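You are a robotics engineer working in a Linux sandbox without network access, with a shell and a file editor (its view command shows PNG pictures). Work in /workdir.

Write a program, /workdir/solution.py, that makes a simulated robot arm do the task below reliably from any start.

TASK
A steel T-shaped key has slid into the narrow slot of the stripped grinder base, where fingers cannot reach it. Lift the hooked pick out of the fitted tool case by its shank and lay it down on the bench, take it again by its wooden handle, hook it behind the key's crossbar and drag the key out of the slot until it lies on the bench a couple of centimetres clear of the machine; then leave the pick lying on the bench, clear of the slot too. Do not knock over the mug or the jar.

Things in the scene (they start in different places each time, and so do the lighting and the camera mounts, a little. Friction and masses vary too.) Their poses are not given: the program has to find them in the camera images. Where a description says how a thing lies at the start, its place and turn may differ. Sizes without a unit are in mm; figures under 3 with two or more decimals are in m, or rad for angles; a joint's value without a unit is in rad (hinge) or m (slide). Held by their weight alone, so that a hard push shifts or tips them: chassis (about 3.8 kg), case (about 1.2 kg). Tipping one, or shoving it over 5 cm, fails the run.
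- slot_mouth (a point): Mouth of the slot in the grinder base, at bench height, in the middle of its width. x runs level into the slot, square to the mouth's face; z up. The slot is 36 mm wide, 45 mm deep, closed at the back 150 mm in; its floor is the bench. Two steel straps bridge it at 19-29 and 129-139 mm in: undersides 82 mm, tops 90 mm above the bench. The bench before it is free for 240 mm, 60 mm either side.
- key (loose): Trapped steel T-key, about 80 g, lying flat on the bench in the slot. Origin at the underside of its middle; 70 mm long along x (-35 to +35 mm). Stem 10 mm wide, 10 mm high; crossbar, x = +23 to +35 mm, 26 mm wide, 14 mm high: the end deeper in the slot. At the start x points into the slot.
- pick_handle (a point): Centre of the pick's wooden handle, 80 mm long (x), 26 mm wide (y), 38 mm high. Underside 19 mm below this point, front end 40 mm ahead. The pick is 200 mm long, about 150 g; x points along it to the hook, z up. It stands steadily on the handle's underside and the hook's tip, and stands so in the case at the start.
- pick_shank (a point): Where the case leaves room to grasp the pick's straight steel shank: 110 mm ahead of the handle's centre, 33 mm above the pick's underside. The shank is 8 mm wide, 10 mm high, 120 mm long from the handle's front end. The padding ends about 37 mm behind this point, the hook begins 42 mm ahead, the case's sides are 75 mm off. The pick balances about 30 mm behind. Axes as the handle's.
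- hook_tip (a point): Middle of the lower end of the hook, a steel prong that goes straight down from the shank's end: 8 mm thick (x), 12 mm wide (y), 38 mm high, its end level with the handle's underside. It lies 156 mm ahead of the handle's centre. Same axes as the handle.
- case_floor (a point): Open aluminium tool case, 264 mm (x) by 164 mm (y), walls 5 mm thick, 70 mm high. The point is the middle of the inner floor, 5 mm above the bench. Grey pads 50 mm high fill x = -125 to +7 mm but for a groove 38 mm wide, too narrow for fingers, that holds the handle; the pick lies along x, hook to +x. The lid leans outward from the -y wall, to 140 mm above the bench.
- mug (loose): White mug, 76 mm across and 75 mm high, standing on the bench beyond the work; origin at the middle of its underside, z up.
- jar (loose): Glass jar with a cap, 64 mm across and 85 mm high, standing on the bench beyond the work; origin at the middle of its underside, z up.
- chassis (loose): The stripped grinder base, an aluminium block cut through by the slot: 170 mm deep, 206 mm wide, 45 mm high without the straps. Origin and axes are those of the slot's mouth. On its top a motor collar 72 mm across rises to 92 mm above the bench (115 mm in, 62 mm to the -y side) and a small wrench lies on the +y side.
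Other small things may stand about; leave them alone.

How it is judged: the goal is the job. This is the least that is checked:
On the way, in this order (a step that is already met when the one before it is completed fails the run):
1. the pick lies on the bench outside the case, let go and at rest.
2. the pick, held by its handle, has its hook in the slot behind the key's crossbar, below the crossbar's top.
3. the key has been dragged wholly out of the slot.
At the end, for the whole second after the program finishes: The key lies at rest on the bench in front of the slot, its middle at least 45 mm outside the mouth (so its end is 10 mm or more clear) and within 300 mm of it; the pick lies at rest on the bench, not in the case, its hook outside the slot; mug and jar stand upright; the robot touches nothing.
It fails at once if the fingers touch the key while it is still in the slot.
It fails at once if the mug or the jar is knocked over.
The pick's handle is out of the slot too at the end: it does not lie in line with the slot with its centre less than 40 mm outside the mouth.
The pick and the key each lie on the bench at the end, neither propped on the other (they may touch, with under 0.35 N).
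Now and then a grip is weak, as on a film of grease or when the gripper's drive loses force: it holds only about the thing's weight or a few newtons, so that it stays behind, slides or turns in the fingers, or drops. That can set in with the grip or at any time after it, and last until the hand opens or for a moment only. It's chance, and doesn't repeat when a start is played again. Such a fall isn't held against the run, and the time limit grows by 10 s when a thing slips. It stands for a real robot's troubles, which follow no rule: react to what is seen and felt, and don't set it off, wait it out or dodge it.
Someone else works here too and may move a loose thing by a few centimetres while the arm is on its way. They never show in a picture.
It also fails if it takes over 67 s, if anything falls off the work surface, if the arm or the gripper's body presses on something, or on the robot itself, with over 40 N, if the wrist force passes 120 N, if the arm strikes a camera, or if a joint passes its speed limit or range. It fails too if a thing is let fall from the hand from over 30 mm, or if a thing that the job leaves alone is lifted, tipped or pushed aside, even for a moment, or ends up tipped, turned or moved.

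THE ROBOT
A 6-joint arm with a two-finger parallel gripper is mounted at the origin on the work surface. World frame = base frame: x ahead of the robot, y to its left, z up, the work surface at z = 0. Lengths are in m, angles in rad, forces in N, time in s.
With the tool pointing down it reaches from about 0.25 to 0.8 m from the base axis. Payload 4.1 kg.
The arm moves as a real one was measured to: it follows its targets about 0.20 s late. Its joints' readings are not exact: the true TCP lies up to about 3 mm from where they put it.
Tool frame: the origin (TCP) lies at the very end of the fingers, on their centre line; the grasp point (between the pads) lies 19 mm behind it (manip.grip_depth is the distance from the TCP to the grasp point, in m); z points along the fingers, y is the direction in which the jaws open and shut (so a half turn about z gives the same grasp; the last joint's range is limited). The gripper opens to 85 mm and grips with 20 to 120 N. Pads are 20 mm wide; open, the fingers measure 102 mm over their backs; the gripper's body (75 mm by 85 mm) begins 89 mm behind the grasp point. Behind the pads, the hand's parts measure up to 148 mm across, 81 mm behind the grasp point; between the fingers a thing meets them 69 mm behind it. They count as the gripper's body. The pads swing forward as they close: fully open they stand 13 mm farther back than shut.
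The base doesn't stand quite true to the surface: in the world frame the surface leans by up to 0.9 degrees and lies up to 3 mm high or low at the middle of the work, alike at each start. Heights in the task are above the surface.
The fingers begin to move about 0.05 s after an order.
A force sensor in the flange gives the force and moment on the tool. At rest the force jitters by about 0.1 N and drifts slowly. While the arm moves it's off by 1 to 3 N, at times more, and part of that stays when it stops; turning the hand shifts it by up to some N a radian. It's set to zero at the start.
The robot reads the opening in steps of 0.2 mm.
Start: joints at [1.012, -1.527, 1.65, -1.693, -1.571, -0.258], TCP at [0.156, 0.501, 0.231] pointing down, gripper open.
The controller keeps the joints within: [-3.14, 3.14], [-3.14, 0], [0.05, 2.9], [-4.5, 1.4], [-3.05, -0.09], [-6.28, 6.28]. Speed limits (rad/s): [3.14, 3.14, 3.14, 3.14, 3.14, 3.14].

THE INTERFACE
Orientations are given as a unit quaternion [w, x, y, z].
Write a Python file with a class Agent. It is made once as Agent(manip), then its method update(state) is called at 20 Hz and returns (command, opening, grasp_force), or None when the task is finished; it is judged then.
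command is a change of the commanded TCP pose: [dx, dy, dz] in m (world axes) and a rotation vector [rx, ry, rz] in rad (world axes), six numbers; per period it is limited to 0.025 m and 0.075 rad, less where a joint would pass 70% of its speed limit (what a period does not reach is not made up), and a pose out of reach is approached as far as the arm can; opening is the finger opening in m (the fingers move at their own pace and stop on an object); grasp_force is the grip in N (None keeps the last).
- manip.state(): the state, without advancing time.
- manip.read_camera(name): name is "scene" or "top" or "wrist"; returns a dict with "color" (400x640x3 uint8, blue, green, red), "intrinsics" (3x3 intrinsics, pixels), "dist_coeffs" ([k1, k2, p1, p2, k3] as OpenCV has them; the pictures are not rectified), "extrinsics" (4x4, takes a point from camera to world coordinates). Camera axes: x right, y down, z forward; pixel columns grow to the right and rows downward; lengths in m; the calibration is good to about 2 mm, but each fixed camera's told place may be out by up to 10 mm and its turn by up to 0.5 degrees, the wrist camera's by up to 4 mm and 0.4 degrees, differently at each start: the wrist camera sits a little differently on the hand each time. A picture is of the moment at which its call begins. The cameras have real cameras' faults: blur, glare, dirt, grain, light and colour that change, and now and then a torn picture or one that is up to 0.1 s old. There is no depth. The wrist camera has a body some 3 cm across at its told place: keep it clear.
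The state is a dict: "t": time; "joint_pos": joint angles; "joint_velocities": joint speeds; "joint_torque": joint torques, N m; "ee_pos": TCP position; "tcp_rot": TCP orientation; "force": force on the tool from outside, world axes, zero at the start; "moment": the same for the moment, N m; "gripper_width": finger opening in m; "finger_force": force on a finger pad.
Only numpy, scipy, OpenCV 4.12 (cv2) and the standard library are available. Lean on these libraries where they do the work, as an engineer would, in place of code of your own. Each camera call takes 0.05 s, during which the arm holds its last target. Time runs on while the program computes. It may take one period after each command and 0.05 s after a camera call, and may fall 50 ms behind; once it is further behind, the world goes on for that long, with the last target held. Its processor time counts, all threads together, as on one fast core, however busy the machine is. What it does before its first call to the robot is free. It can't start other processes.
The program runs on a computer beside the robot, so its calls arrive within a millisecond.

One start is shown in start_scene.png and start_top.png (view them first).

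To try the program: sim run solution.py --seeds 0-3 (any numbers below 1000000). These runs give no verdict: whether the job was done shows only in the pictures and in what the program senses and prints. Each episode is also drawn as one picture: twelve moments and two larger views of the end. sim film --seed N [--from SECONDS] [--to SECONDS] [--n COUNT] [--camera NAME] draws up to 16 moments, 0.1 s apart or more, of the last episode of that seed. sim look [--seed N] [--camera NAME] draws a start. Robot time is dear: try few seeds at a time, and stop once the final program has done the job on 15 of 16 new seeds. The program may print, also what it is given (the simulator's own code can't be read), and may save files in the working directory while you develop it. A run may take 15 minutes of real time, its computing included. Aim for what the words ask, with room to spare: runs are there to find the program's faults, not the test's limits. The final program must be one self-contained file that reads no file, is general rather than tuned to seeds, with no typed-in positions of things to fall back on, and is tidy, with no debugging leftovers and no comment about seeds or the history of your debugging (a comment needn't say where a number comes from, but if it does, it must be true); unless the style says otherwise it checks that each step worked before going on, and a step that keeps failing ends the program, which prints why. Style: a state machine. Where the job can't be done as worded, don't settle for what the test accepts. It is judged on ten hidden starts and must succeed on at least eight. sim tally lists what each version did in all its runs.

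View /workdir/start_scene.png

View /workdir/start_top.png

```bash
cd /workdir; ls -la; sim --help; sim run --help; sim look --help; sim film --help; nproc; python3 -V
```

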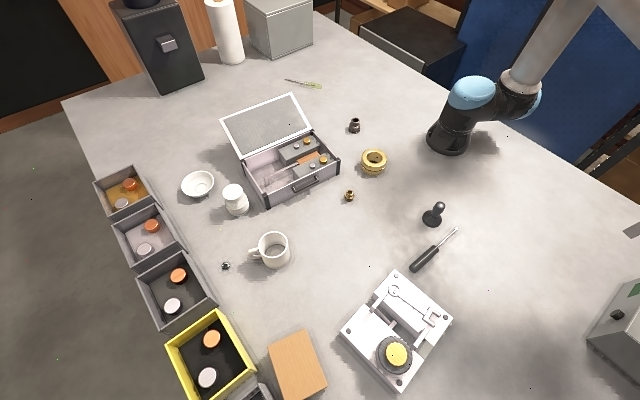

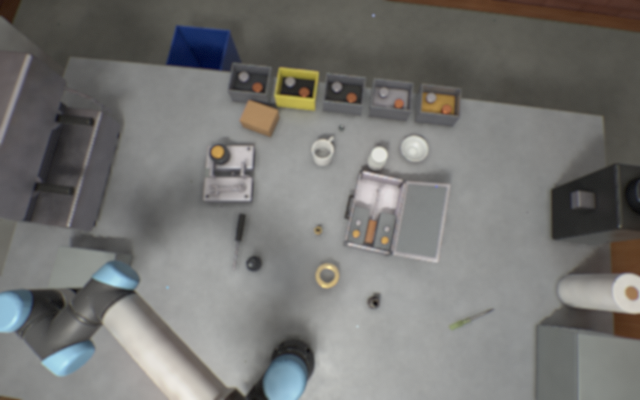

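```text
total 584
drwxr-xr-x  3 agent agent   4096 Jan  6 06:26 .
drwxr-xr-x 23 root  root    4096 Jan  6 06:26 ..
drwxr-xr-x  2 agent agent   4096 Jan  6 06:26 pics
-rw-r--r--  1 agent agent 314084 Jan  1  1970 start_scene.png
-rw-r--r--  1 agent agent 270152 Jan  1  1970 start_top.png
usage: sim [-h] {run,look,film,tally} ...

positional arguments:
  {run,look,film,tally}

options:
  -h, --help            show this help message and exit
usage: sim run [-h] [--seeds SEEDS] [--film] program

positional arguments:
  program

options:
  -h, --help     show this help message and exit
  --seeds SEEDS
  --film
usage: sim look [-h] [--seed SEED] [--camera CAMERA]

options:
  -h, --help       show this help message and exit
  --seed SEED
  --camera CAMERA
usage: sim film [-h] [--seed SEED] [--from START] [--to STOP] [--n N]
                [--camera CAMERA]

options:
  -h, --help       show this help message and exit
  --seed SEED
  --from START
  --to STOP
  --n N
  --camera CAMERA
4
Python 3.13.15
```

```bash
cd /workdir; for s in 0 1 2; do sim look --seed $s --camera top; done; sim look --seed 0 --camera wrist; sim look --seed 1; ls pics; sim tally; python3 -c "import cv2,scipy,numpy;print(cv2.__version__,scipy.__version__,numpy.__version__)"; pip list 2>/dev/null
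```

```text
picture: /workdir/pics/look_1.png
picture: /workdir/pics/look_2.png
picture: /workdir/pics/look_3.png
picture: /workdir/pics/look_4.png
picture: /workdir/pics/look_5.png
look_1.png
look_2.png
look_3.png
look_4.png
look_5.png
no runs yet
4.12.0 1.16.1 2.3.5
```

View /workdir/pics/look_1.png

View /workdir/pics/look_2.png

View /workdir/pics/look_3.png

View /workdir/pics/look_4.png

View /workdir/pics/look_5.png

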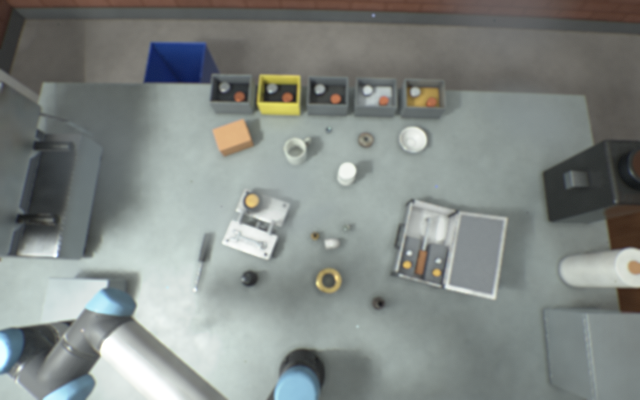

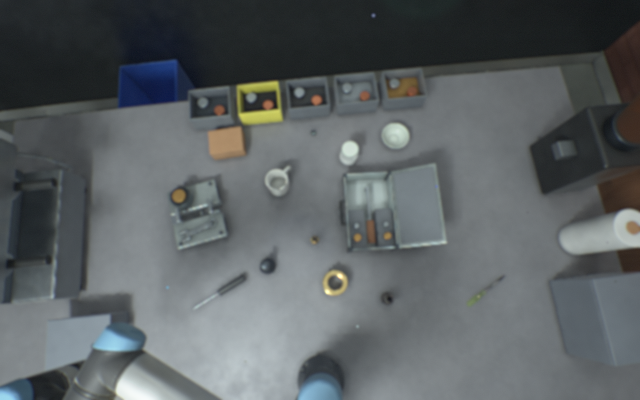

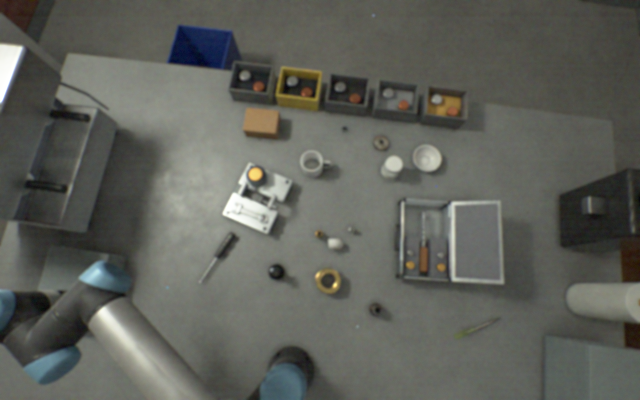

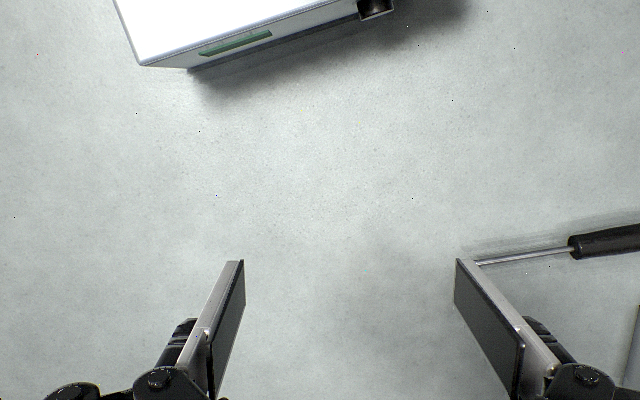

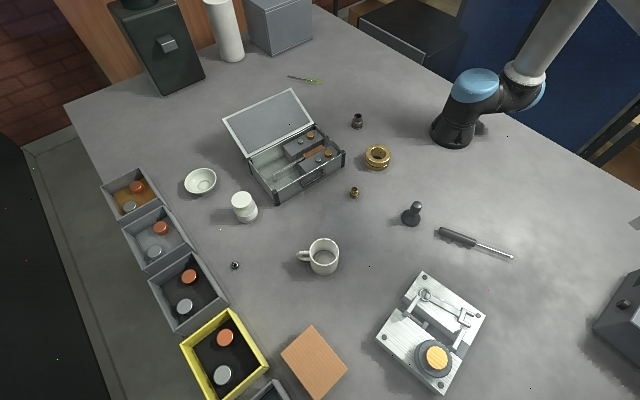

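```bash
cd /workdir; mkdir -p d dev; cat > dev/dump.py <<'E'
import numpy as np, pickle, os, time
class Agent:
    def __init__(s,m):
        s.m=m
        print([a for a in dir(m) if not a.startswith('_')], m.grip_depth)
    def update(s,st):
        d={n:s.m.read_camera(n) for n in('scene','top','wrist')}
        d['state']=st
        k=len(os.listdir('/workdir/d'))
        pickle.dump(d,open(f'/workdir/d/start{k}.pk','wb'))
        if k==0:
            np.set_printoptions(precision=4,suppress=True)
            print(st)
            for n in('scene','top','wrist'): print(n,{a:b for a,b in d[n].items() if a!='color'})
        return None
E
sim run dev/dump.py --seeds 0-5; ls d
```

```text
seed 0: ran (1.45 s)
  peaks (forces smoothed over 0.04 s; joint_speed as a share of its limit): {'wrist_N': 0.03, 'joint_speed': 0.0}
  printed:
    ['MotionError', 'grip_depth', 'read_camera', 'state'] 0.0188
    {'t': 0.0, 'joint_pos': array([ 1.0119, -1.5271,  1.6496, -1.6932, -1.5708, -0.2581]), 'joint_velocities': array([ 0.0006, -0.0003, -0.0013, -0.0003, -0.001 , -0.0002]), 'joint_torque': array([ -0.1006, -24.7339, -22.9522,  -2.5399,  -0.0128,   0.0107]), 'ee_pos': array([0.1555, 0.5014, 0.2312]), 'tcp_rot': array([ 0.    ,  0.8051,  0.5932, -0.    ]), 'force': array([0., 0., 0.]), 'moment': array([-0.0001, -0.0009,  0.0006]), 'finger_force': 0.0, 'gripper_width': 0.085462}
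    scene {'intrinsics': array([[290.5556,   0.    , 319.7778],
           [  0.    , 290.5556, 199.7778],
           [  0.    ,   0.    ,   1.    ]]), 'dist_coeffs': array([0., 0., 0., 0., 0.]), 'extrinsics': array([[-0.7259,  0.5688, -0.3867,  0.8683],
           [ 0.6876,  0.613 , -0.3891,  0.2728],
           [ 0.0157, -0.5483, -0.8361,  0.7644],
           [ 0.    ,  0.    ,  0.    ,  1.    ]])}
    top {'intrinsics': array([[334.    ,   0.    , 323.2143],
           [  0.    , 334.    , 206.9286],
           [  0.    ,   0.    ,   1.    ]]), 'dist_coeffs': array([-0.0299,  0.    ,  0.    ,  0.    ,  0.    ]), 'extrinsics': array([[ 0.019 , -0.9768,  0.2133,  0.3017],
           [-0.9998, -0.0182,  0.0056, -0.0636],
           [-0.0016, -0.2133, -0.977 ,  1.1843],
           [ 0.    ,  0.    ,  0.    ,  1.    ]])}
    wrist {'intrinsics': array([[462.7 ,   0.  , 318.3 ],
           [  0.  , 462.66, 201.79],
           [  0.  ,   0.  ,   1.  ]]), 'dist_coeffs': array([ 0.009 , -0.0568,  0.0005, -0.0011,  0.0379]), 'extrinsics': array([[ 0.9551, -0.2861, -0.0776,  0.168 ],
           [-0.2964, -0.9219, -0.2496,  0.5798],
           [-0.0001,  0.2614, -0.9652,  0.42  ],
           [ 0.    ,  0.    ,  0.    ,  1.    ]])}
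seed 1: ran (1.45 s)
  peaks (forces smoothed over 0.04 s; joint_speed as a share of its limit): {'wrist_N': 0.03, 'joint_speed': 0.0}
  printed:
    ['MotionError', 'grip_depth', 'read_camera', 'state'] 0.0188
seed 2: ran (1.45 s)
  peaks (forces smoothed over 0.04 s; joint_speed as a share of its limit): {'wrist_N': 0.03, 'joint_speed': 0.0}
  printed:
    ['MotionError', 'grip_depth', 'read_camera', 'state'] 0.0188
seed 3: ran (1.45 s)
  peaks (forces smoothed over 0.04 s; joint_speed as a share of its limit): {'wrist_N': 0.03, 'joint_speed': 0.0}
  printed:
    ['MotionError', 'grip_depth', 'read_camera', 'state'] 0.0188
seed 4: ran (1.45 s)
  peaks (forces smoothed over 0.04 s; joint_speed as a share of its limit): {'wrist_N': 0.03, 'joint_speed': 0.0}
  printed:
    ['MotionError', 'grip_depth', 'read_camera', 'state'] 0.0188
seed 5: ran (1.45 s)
  peaks (forces smoothed over 0.04 s; joint_speed as a share of its limit): {'wrist_N': 0.03, 'joint_speed': 0.0}
  printed:
    ['MotionError', 'grip_depth', 'read_camera', 'state'] 0.0188
6 run
start0.pk
start1.pk
start2.pk
start3.pk
start4.pk
start5.pk
```

```bash
cd /workdir; cat > dev/ortho.py <<'E'
import numpy as np,cv2,pickle
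def proj(cam,P):
    T=np.linalg.inv(cam['extrinsics']); p=P@T[:3,:3].T+T[:3,3]
    x,y=p[...,0]/p[...,2],p[...,1]/p[...,2]; k1,k2,p1,p2,k3=cam['dist_coeffs']; r=x*x+y*y
    f=1+r*(k1+r*(k2+r*k3)); K=cam['intrinsics']
    return np.stack([K[0,0]*(x*f+2*p1*x*y+p2*(r+2*x*x))+K[0,2],K[1,1]*(y*f+p1*(r+2*y*y)+2*p2*x*y)+K[1,2]],-1)
def ortho(cam,z,x0=.2,x1=.8,y0=-.5,y1=.5,res=.001):
    X,Y=np.meshgrid(np.arange(x1,x0,-res),np.arange(y1,y0,-res),indexing='ij')
    uv=proj(cam,np.stack([X,Y,0*X+z],-1)).astype('f4')
    return cv2.remap(cam['color'],uv[...,0],uv[...,1],cv2.INTER_CUBIC)
if __name__=='__main__':
  for k in (0,3):
    rows=[]
    for i in range(k,k+3):
        d=pickle.load(open(f'd/start{i}.pk','rb'))
        rows.append(np.hstack([ortho(d[n],.045) for n in('top','scene')]))
    cv2.imwrite(f'pics/o{k}.png',np.vstack(rows))
E
python3 dev/ortho.py; python3 - <<'E'
import pickle,numpy as np
from scipy.spatial.transform import Rotation as R
np.set_printoptions(precision=4,suppress=True)
for i in range(6):
    d=pickle.load(open(f'/workdir/d/start{i}.pk','rb'));s=d['state']
    T=np.eye(4);T[:3,:3]=R.from_quat(s['tcp_rot'],scalar_first=True).as_matrix();T[:3,3]=s['ee_pos']
    print(np.linalg.inv(T)@d['wrist']['extrinsics'], d['scene']['extrinsics'][:3,3],d['top']['extrinsics'][:3,3])
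E
```

View /workdir/pics/o0.png

View /workdir/pics/o3.png

```text
[[-0.0001 -0.9652 -0.2613  0.0786]
 [ 1.     -0.0001 -0.0001 -0.0113]
 [ 0.0001 -0.2613  0.9652 -0.1889]
 [ 0.      0.      0.      1.    ]] [0.8683 0.2728 0.7644] [ 0.3017 -0.0636  1.1843]
[[-0.0001 -0.9652 -0.2613  0.0786]
 [ 1.     -0.0001 -0.0001 -0.0113]
 [ 0.0001 -0.2613  0.9652 -0.1889]
 [ 0.      0.      0.      1.    ]] [0.8395 0.3023 0.7553] [ 0.2974 -0.0719  1.1687]
[[-0.0001 -0.9652 -0.2613  0.0786]
 [ 1.     -0.0001 -0.0001 -0.0113]
 [ 0.0001 -0.2613  0.9652 -0.1889]
 [ 0.      0.      0.      1.    ]] [0.8542 0.2947 0.7612] [ 0.2961 -0.0413  1.1631]
[[-0.0001 -0.9652 -0.2613  0.0786]
 [ 1.     -0.0001 -0.0001 -0.0113]
 [ 0.0001 -0.2613  0.9652 -0.1889]
 [ 0.      0.      0.      1.    ]] [0.8579 0.303  0.7562] [ 0.326  -0.0753  1.2006]
[[-0.0001 -0.9652 -0.2613  0.0786]
 [ 1.     -0.0001 -0.0001 -0.0113]
 [ 0.0001 -0.2613  0.9652 -0.1889]
 [ 0.      0.      0.      1.    ]] [0.8809 0.2924 0.7537] [ 0.3137 -0.0712  1.185 ]
[[-0.0001 -0.9652 -0.2613  0.0786]
 [ 1.     -0.0001 -0.0001 -0.0113]
 [ 0.0001 -0.2613  0.9652 -0.1889]
 [ 0.      0.      0.      1.    ]] [0.8824 0.2965 0.7594] [ 0.3021 -0.0637  1.1939]
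```

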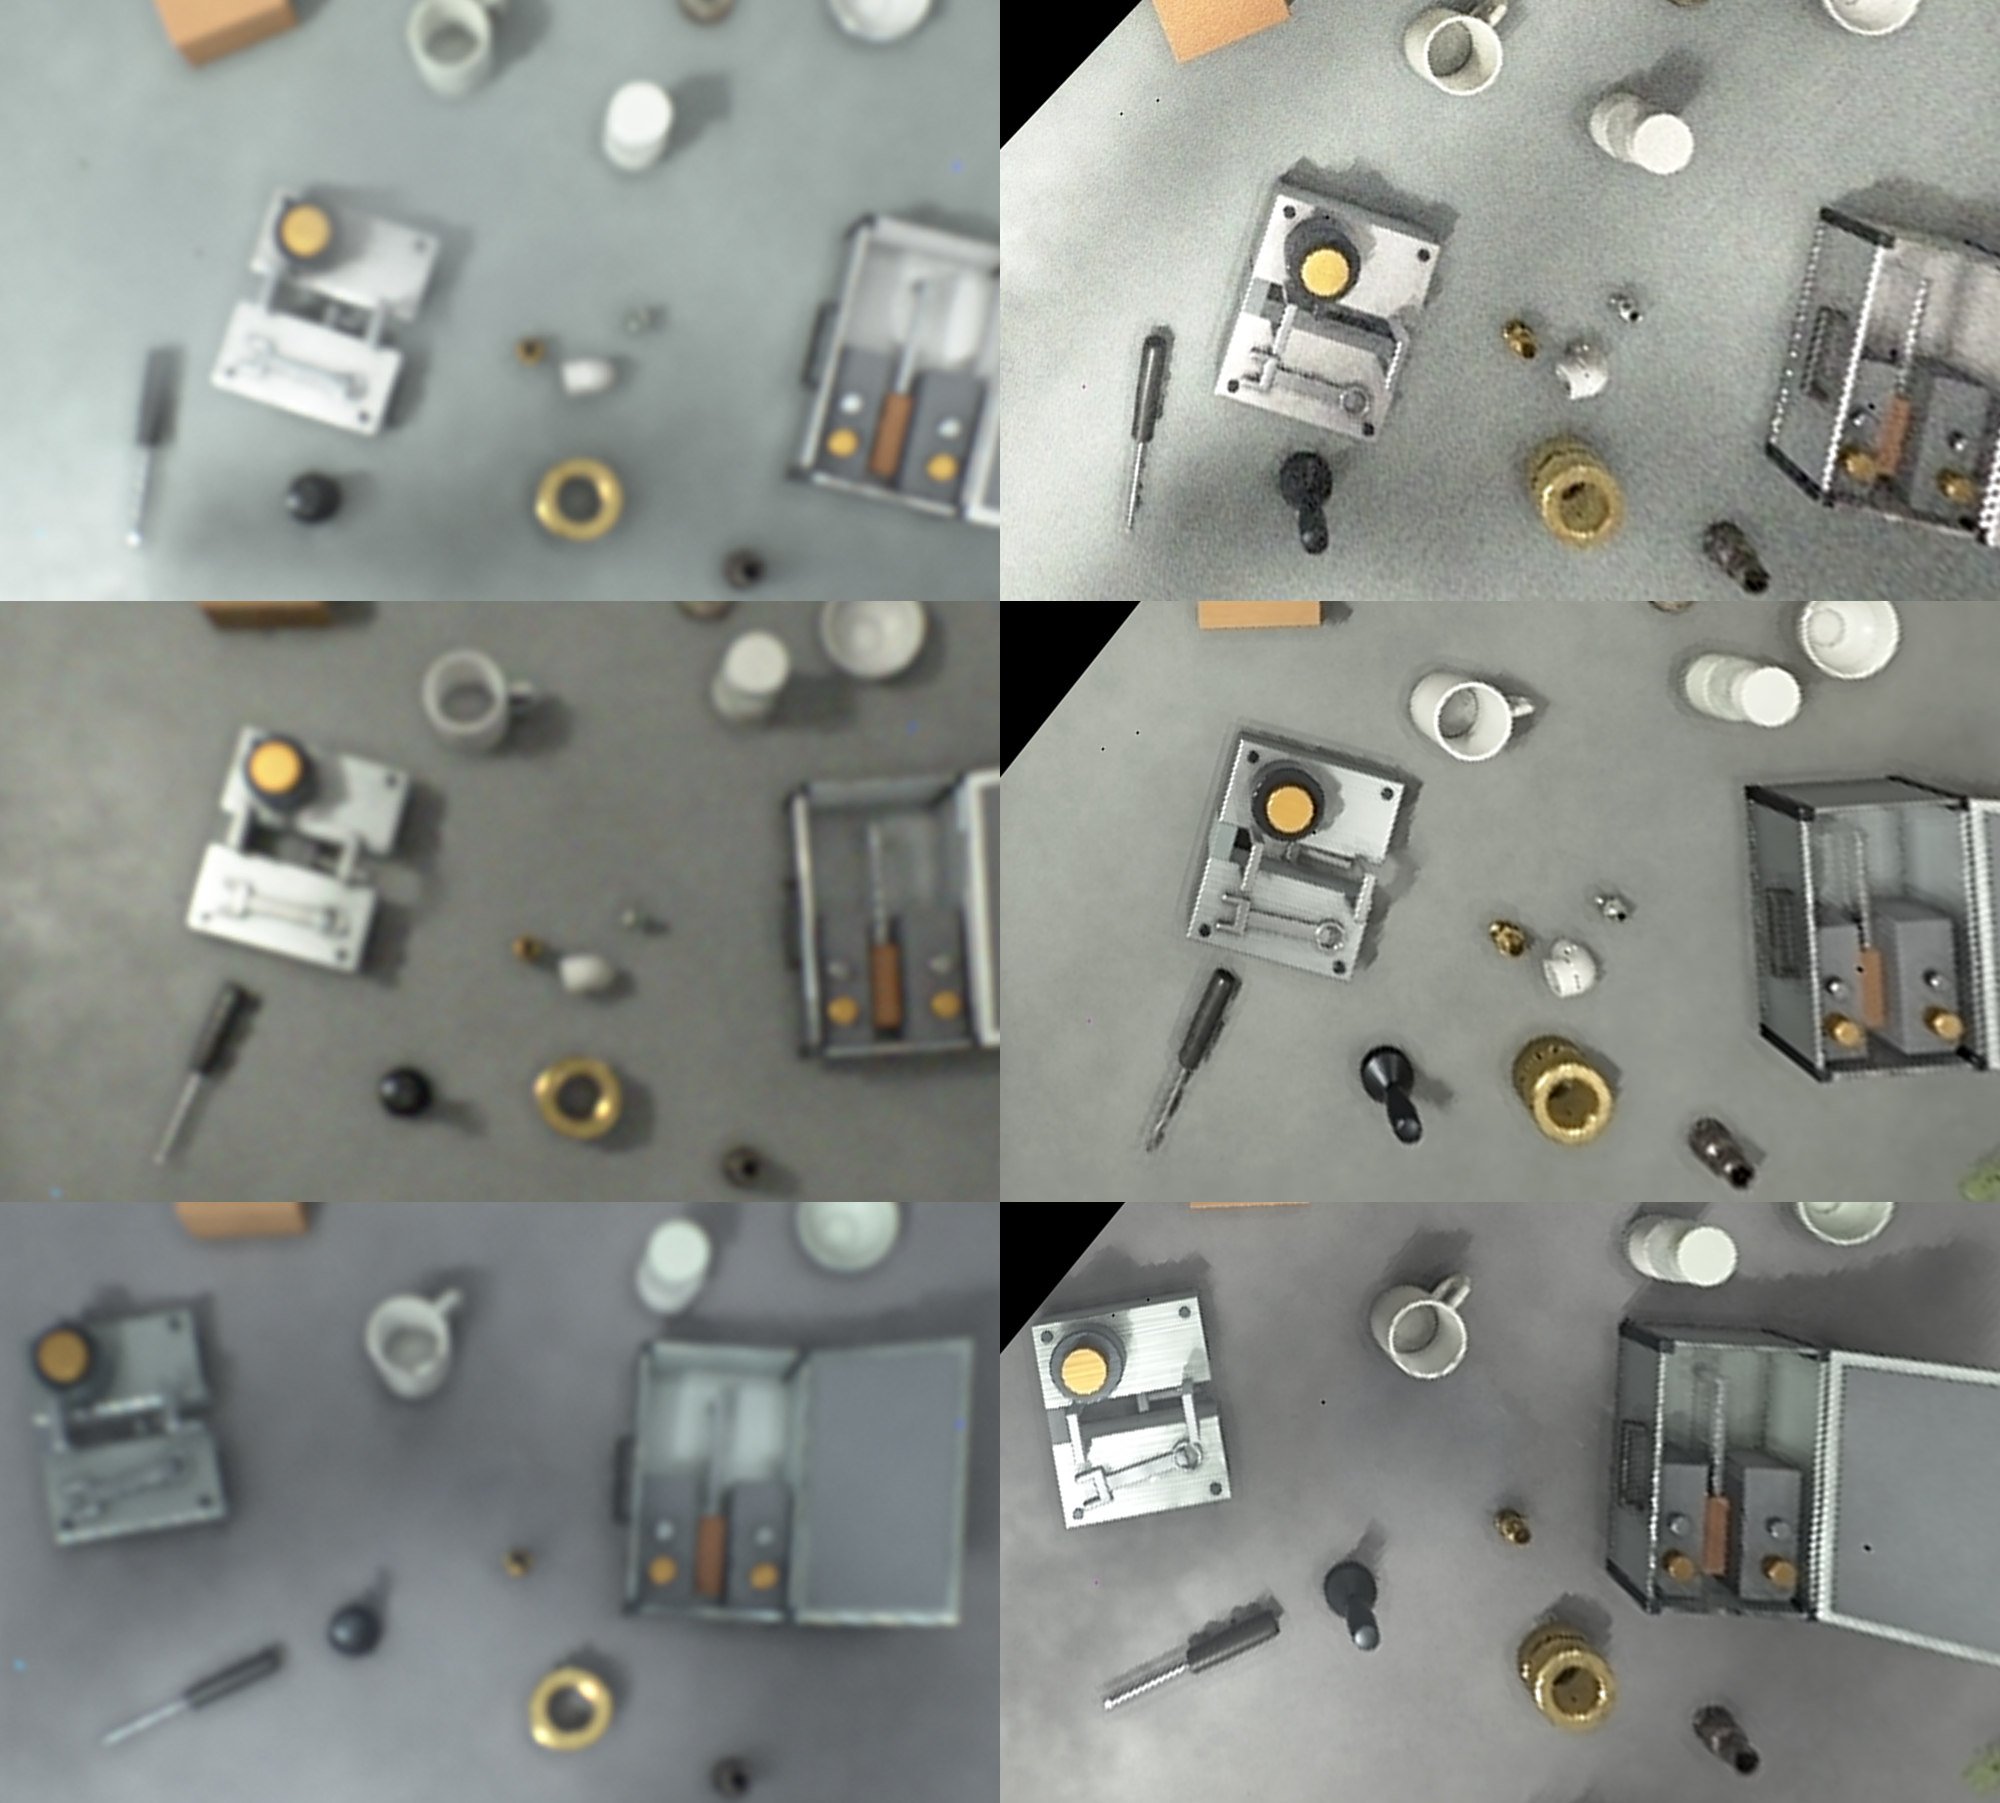

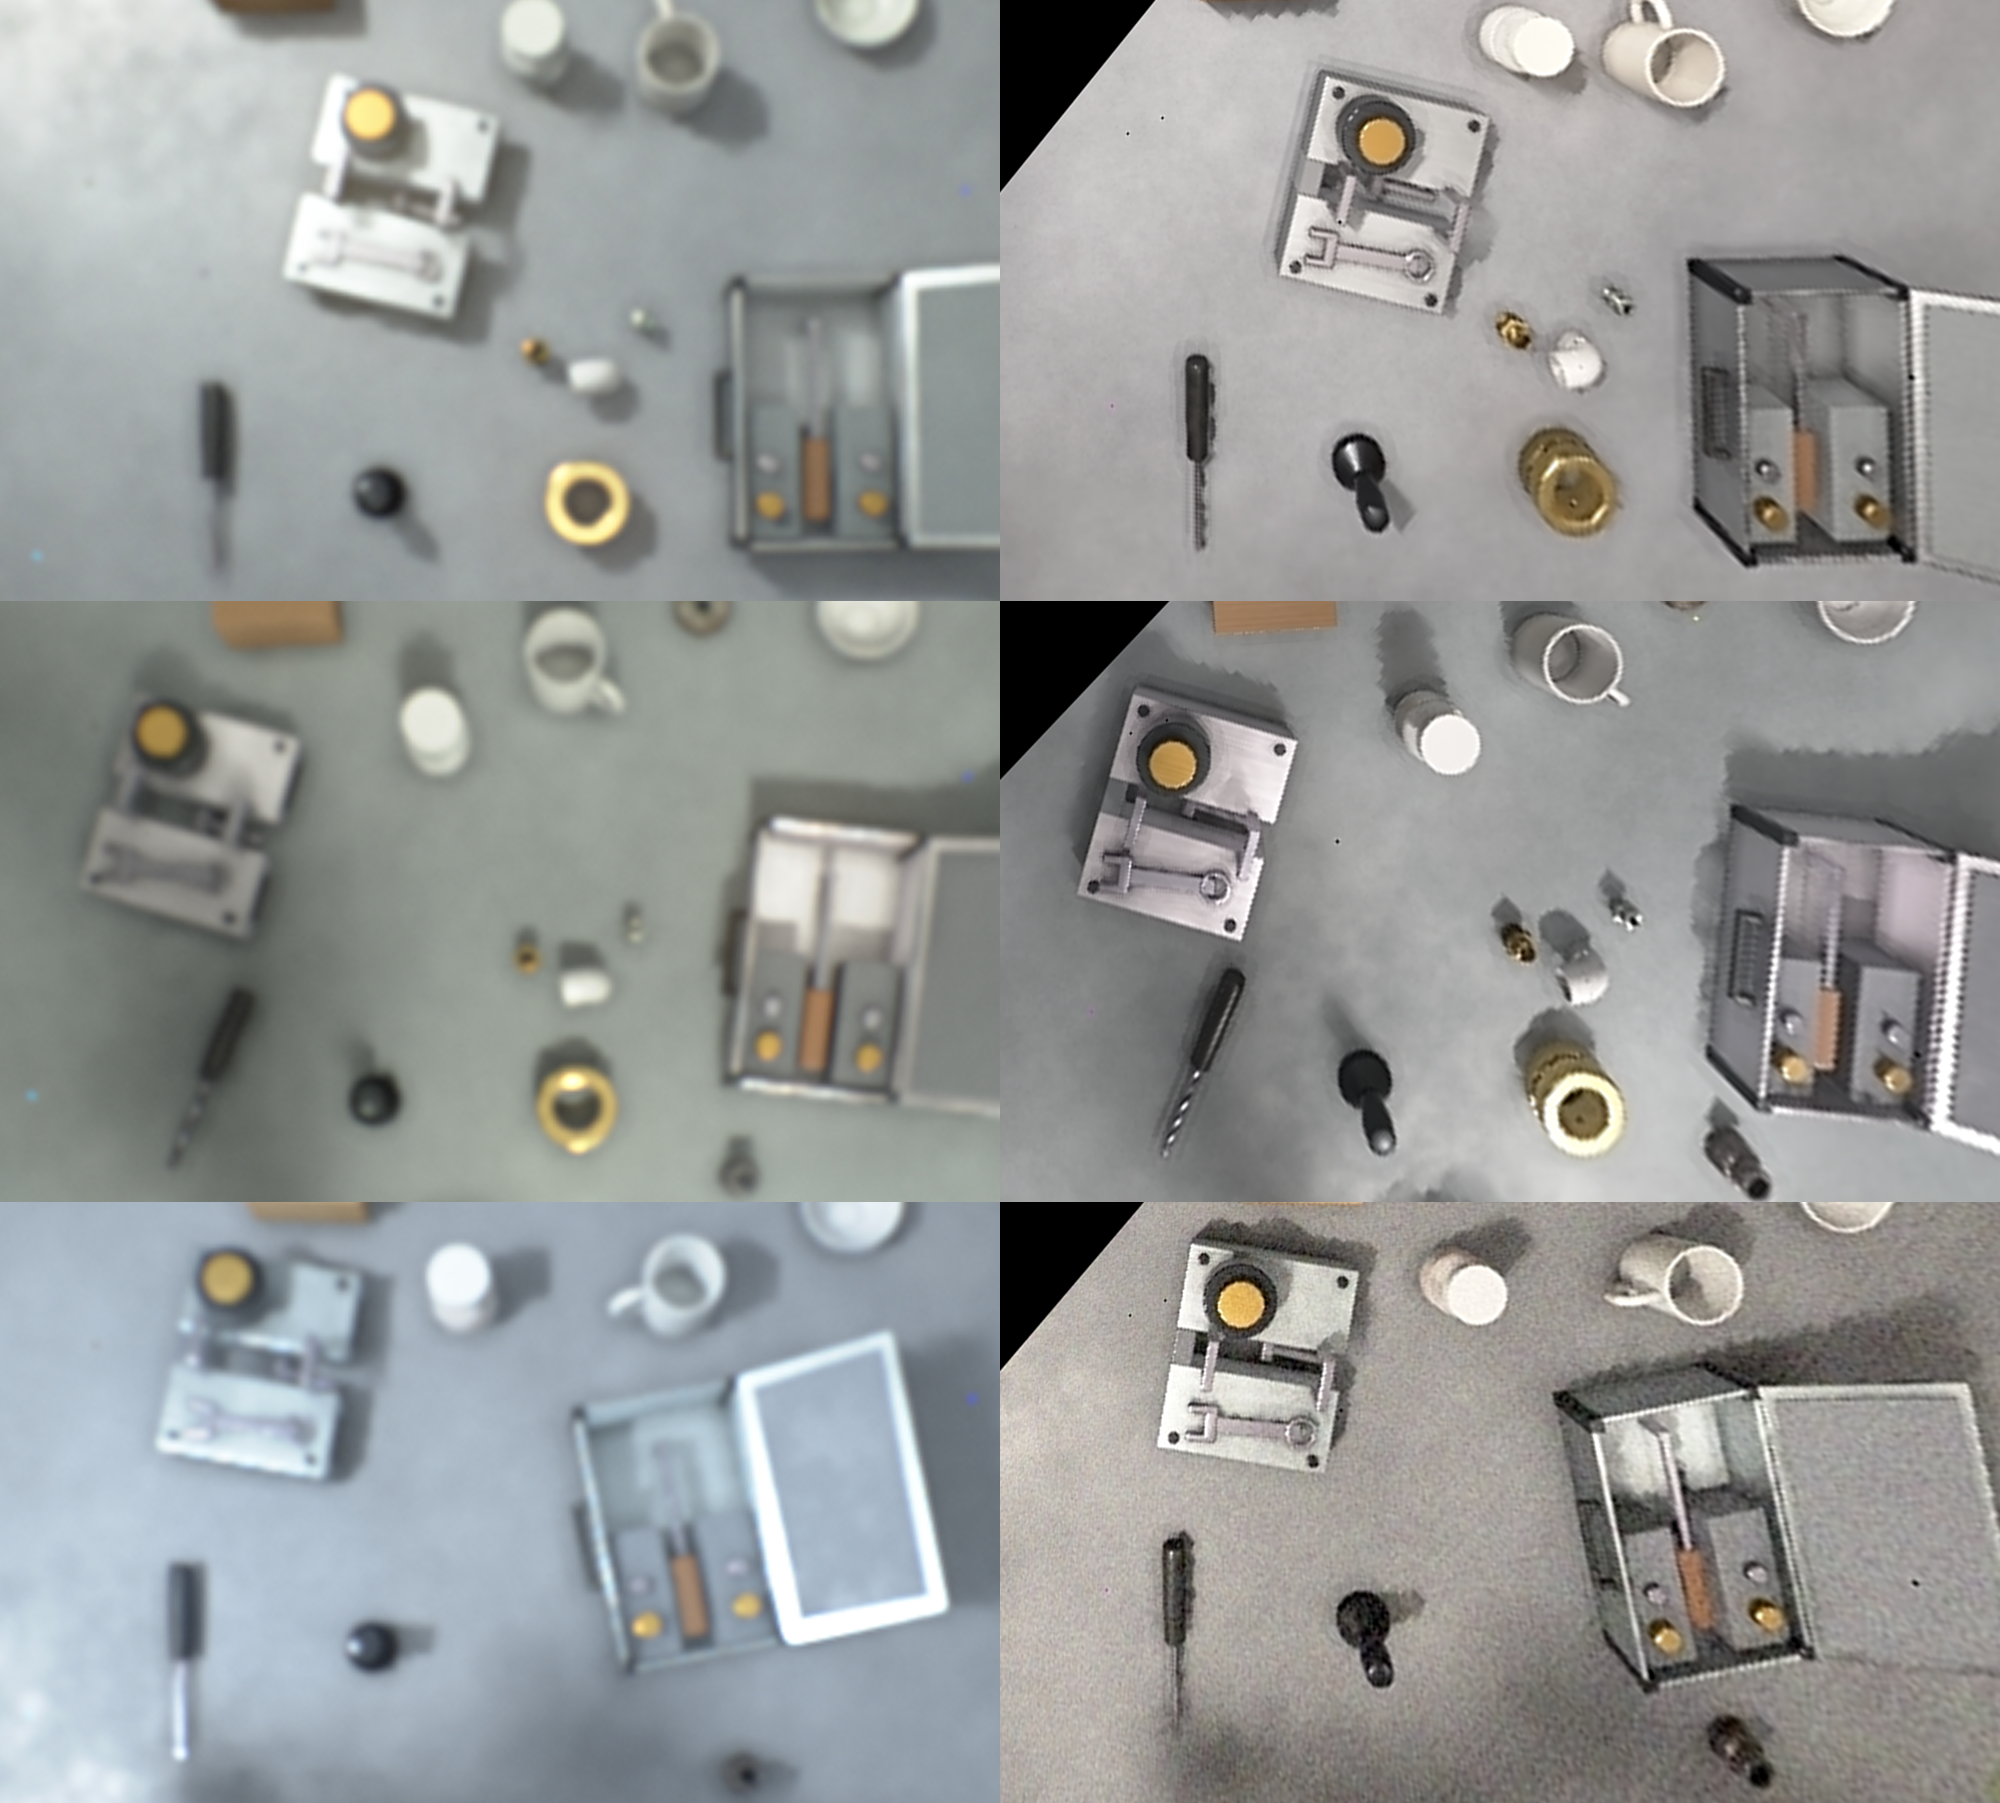

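```bash
cd /workdir; cat > dev/blobs.py <<'E'
import sys; sys.path.insert(0,'dev')
from ortho import *
np.set_printoptions(precision=3,suppress=True)
for i in range(6):
    d=pickle.load(open(f'd/start{i}.pk','rb'))
    for n in('top','scene'):
        im=ortho(d[n],.045,.15,.8,-.55,.6,.002).astype('f4')
        im=cv2.GaussianBlur(im,(0,0),1)
        med=np.median(im[im.sum(-1)>0],axis=0); im=im/med
        b,g,r=cv2.split(im); w=(r-b)/(r+b+.1)
        N,lab,st,c=cv2.connectedComponentsWithStats((w>.2).astype('u1'))
        print(i,n,med)
        for k in range(1,N):
            if st[k,4]<80: continue
            m=lab==k; (_,_),(a1,a2),an=cv2.minAreaRect(np.argwhere(m).astype('f4'))
            col=np.median(im[m],axis=0)
            print('   xy %.3f %.3f size %d %d fill %.2f'%(.8-c[k,1]*.002,.6-c[k,0]*.002,2*max(a1,a2),2*min(a1,a2),st[k,4]/(a1+1)/(a2+1)),col,'w %.2f hue %.2f'%(np.median(w[m]),(col[1]-col[0])/(col[2]-col[0])))
E
python3 dev/blobs.py
```

```text
0 top [166.455 170.585 159.948]
   xy 0.778 0.278 size 132 60 fill 0.67 [0.748 0.979 1.291] w 0.25 hue 0.42
   xy 0.569 0.197 size 44 42 fill 0.78 [0.762 1.121 1.367] w 0.27 hue 0.59
   xy 0.366 -0.390 size 78 24 fill 0.87 [0.488 0.642 0.902] w 0.28 hue 0.37
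   xy 0.357 -0.342 size 28 24 fill 0.76 [0.619 0.952 1.187] w 0.30 hue 0.59
   xy 0.333 -0.442 size 25 24 fill 0.77 [0.619 0.946 1.169] w 0.30 hue 0.59
   xy 0.301 -0.080 size 77 74 fill 0.48 [0.637 0.91  1.063] w 0.24 hue 0.64
0 scene [159.364 168.256 164.069]
   xy 0.780 0.284 size 126 56 fill 0.64 [0.839 1.109 1.425] w 0.25 hue 0.46
   xy 0.529 0.172 size 50 40 fill 0.72 [0.809 1.296 1.495] w 0.26 hue 0.71
   xy 0.461 -0.020 size 37 17 fill 0.65 [0.33  0.518 0.617] w 0.27 hue 0.65
   xy 0.348 -0.373 size 80 41 fill 0.40 [0.5   0.626 0.82 ] w 0.22 hue 0.39
   xy 0.304 -0.074 size 93 69 fill 0.68 [0.472 0.7   0.808] w 0.24 hue 0.68
   xy 0.316 -0.454 size 28 24 fill 0.66 [0.408 0.583 0.7  ] w 0.24 hue 0.60
1 top [110.671 118.552 116.388]
   xy 0.790 0.231 size 124 22 fill 0.87 [0.446 0.608 0.755] w 0.24 hue 0.52
   xy 0.634 0.225 size 50 48 fill 0.80 [0.976 1.614 1.996] w 0.32 hue 0.62
   xy 0.415 -0.386 size 82 27 fill 0.83 [0.463 0.639 0.896] w 0.30 hue 0.41
   xy 0.397 -0.446 size 28 22 fill 0.83 [0.572 0.907 1.134] w 0.32 hue 0.60
   xy 0.391 -0.342 size 28 22 fill 0.81 [0.594 0.951 1.191] w 0.31 hue 0.60
   xy 0.303 -0.079 size 80 74 fill 0.50 [0.663 0.984 1.131] w 0.24 hue 0.69
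1 scene [138.04  146.365 143.107]
   xy 0.789 0.243 size 114 24 fill 0.91 [0.857 1.166 1.471] w 0.26 hue 0.50
   xy 0.592 0.210 size 54 52 fill 0.78 [0.679 1.209 1.487] w 0.31 hue 0.66
   xy 0.463 -0.008 size 33 22 fill 0.67 [0.426 0.662 0.786] w 0.25 hue 0.66
   xy 0.415 -0.372 size 62 13 fill 0.76 [0.595 0.747 0.975] w 0.23 hue 0.40
   xy 0.380 -0.440 size 28 24 fill 0.68 [0.582 0.819 0.974] w 0.25 hue 0.60
   xy 0.372 -0.340 size 32 22 fill 0.73 [0.63  0.848 1.025] w 0.26 hue 0.55
   xy 0.314 -0.058 size 98 73 fill 0.69 [0.349 0.591 0.706] w 0.29 hue 0.68
2 top [126.654 124.864 117.962]
   xy 0.786 0.257 size 121 29 fill 0.91 [0.792 1.038 1.32 ] w 0.24 hue 0.46
   xy 0.646 0.437 size 48 46 fill 0.79 [0.542 0.893 1.136] w 0.33 hue 0.59
   xy 0.447 -0.210 size 70 21 fill 0.86 [0.528 0.672 0.918] w 0.26 hue 0.37
   xy 0.432 -0.162 size 24 22 fill 0.79 [0.608 0.912 1.154] w 0.30 hue 0.56
   xy 0.426 -0.263 size 24 20 fill 0.81 [0.61  0.923 1.162] w 0.30 hue 0.57
   xy 0.293 -0.071 size 74 74 fill 0.44 [0.93  1.353 1.534] w 0.23 hue 0.70
2 scene [129.018 132.201 129.051]
   xy 0.634 0.416 size 40 38 fill 0.77 [1.12  1.693 1.934] w 0.25 hue 0.70
   xy 0.469 -0.215 size 64 19 fill 0.69 [0.526 0.655 0.872] w 0.23 hue 0.37
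   xy 0.438 -0.177 size 28 18 fill 0.75 [0.486 0.726 0.885] w 0.26 hue 0.60
   xy 0.433 -0.277 size 28 19 fill 0.67 [0.529 0.788 0.947] w 0.25 hue 0.62
   xy 0.325 -0.066 size 96 68 fill 0.71 [0.437 0.676 0.796] w 0.25 hue 0.67
3 top [160.296 160.355 154.312]
   xy 0.796 0.226 size 106 8 fill 0.89 [0.37  0.502 0.634] w 0.24 hue 0.50
   xy 0.685 0.129 size 48 46 fill 0.81 [0.895 1.421 1.62 ] w 0.27 hue 0.73
   xy 0.320 -0.316 size 74 20 fill 0.94 [0.485 0.641 0.849] w 0.25 hue 0.43
   xy 0.296 -0.088 size 81 77 fill 0.52 [0.896 1.316 1.491] w 0.23 hue 0.71
   xy 0.295 -0.270 size 24 21 fill 0.79 [0.509 0.823 1.016] w 0.30 hue 0.62
   xy 0.297 -0.373 size 26 20 fill 0.75 [0.475 0.771 0.945] w 0.30 hue 0.63
3 scene [161.986 161.966 165.003]
   xy 0.659 0.118 size 52 50 fill 0.77 [0.541 0.977 1.216] w 0.30 hue 0.65
   xy 0.469 -0.014 size 34 19 fill 0.73 [0.402 0.624 0.752] w 0.27 hue 0.63
   xy 0.317 -0.068 size 106 73 fill 0.71 [0.39  0.616 0.723] w 0.26 hue 0.68
   xy 0.331 -0.304 size 64 16 fill 0.82 [0.512 0.661 0.856] w 0.23 hue 0.43
   xy 0.289 -0.372 size 32 19 fill 0.70 [0.35  0.543 0.653] w 0.26 hue 0.64
   xy 0.287 -0.269 size 32 21 fill 0.74 [0.384 0.592 0.709] w 0.27 hue 0.64
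4 top [134.696 141.96  137.389]
   xy 0.781 0.223 size 118 40 fill 0.93 [0.654 0.874 1.109] w 0.24 hue 0.48
   xy 0.669 0.338 size 50 48 fill 0.81 [0.491 0.872 1.099] w 0.36 hue 0.63
   xy 0.374 -0.317 size 73 26 fill 0.87 [0.64  0.83  1.122] w 0.26 hue 0.40
   xy 0.356 -0.268 size 24 20 fill 0.83 [0.695 1.097 1.361] w 0.30 hue 0.60
   xy 0.344 -0.368 size 22 20 fill 0.80 [0.661 1.03  1.27 ] w 0.29 hue 0.61
   xy 0.294 -0.076 size 77 73 fill 0.45 [0.814 1.196 1.385] w 0.24 hue 0.67
4 scene [146.499 146.119 146.707]
   xy 0.788 0.228 size 116 28 fill 0.88 [0.625 0.826 1.05 ] w 0.24 hue 0.47
   xy 0.638 0.328 size 52 50 fill 0.79 [0.529 0.948 1.2  ] w 0.33 hue 0.63
   xy 0.458 -0.019 size 34 16 fill 0.69 [0.286 0.425 0.508] w 0.23 hue 0.63
   xy 0.330 -0.056 size 67 38 fill 0.50 [0.479 0.707 0.8  ] w 0.23 hue 0.71
   xy 0.339 -0.288 size 27 18 fill 0.59 [0.614 0.833 0.994] w 0.23 hue 0.58
   xy 0.287 -0.084 size 48 46 fill 0.77 [0.452 0.693 0.788] w 0.26 hue 0.72
5 top [183.981 172.039 159.293]
   xy 0.795 0.185 size 106 14 fill 0.77 [0.637 0.828 0.996] w 0.21 hue 0.53
   xy 0.724 0.273 size 46 44 fill 0.83 [0.57  0.928 1.129] w 0.31 hue 0.64
   xy 0.407 -0.190 size 72 16 fill 0.85 [0.613 0.77  0.995] w 0.23 hue 0.41
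   xy 0.397 -0.247 size 22 18 fill 0.79 [0.69  1.05  1.258] w 0.27 hue 0.63
   xy 0.377 -0.146 size 24 20 fill 0.79 [0.661 0.998 1.218] w 0.29 hue 0.61
5 scene [143.286 148.317 153.13 ]
   xy 0.699 0.258 size 54 51 fill 0.73 [0.659 1.203 1.444] w 0.32 hue 0.69
   xy 0.412 -0.196 size 63 21 fill 0.74 [0.602 0.763 1.004] w 0.23 hue 0.40
   xy 0.389 -0.265 size 32 24 fill 0.71 [0.563 0.796 0.927] w 0.27 hue 0.64
   xy 0.369 -0.164 size 31 19 fill 0.65 [0.615 0.892 1.02 ] w 0.27 hue 0.68
```

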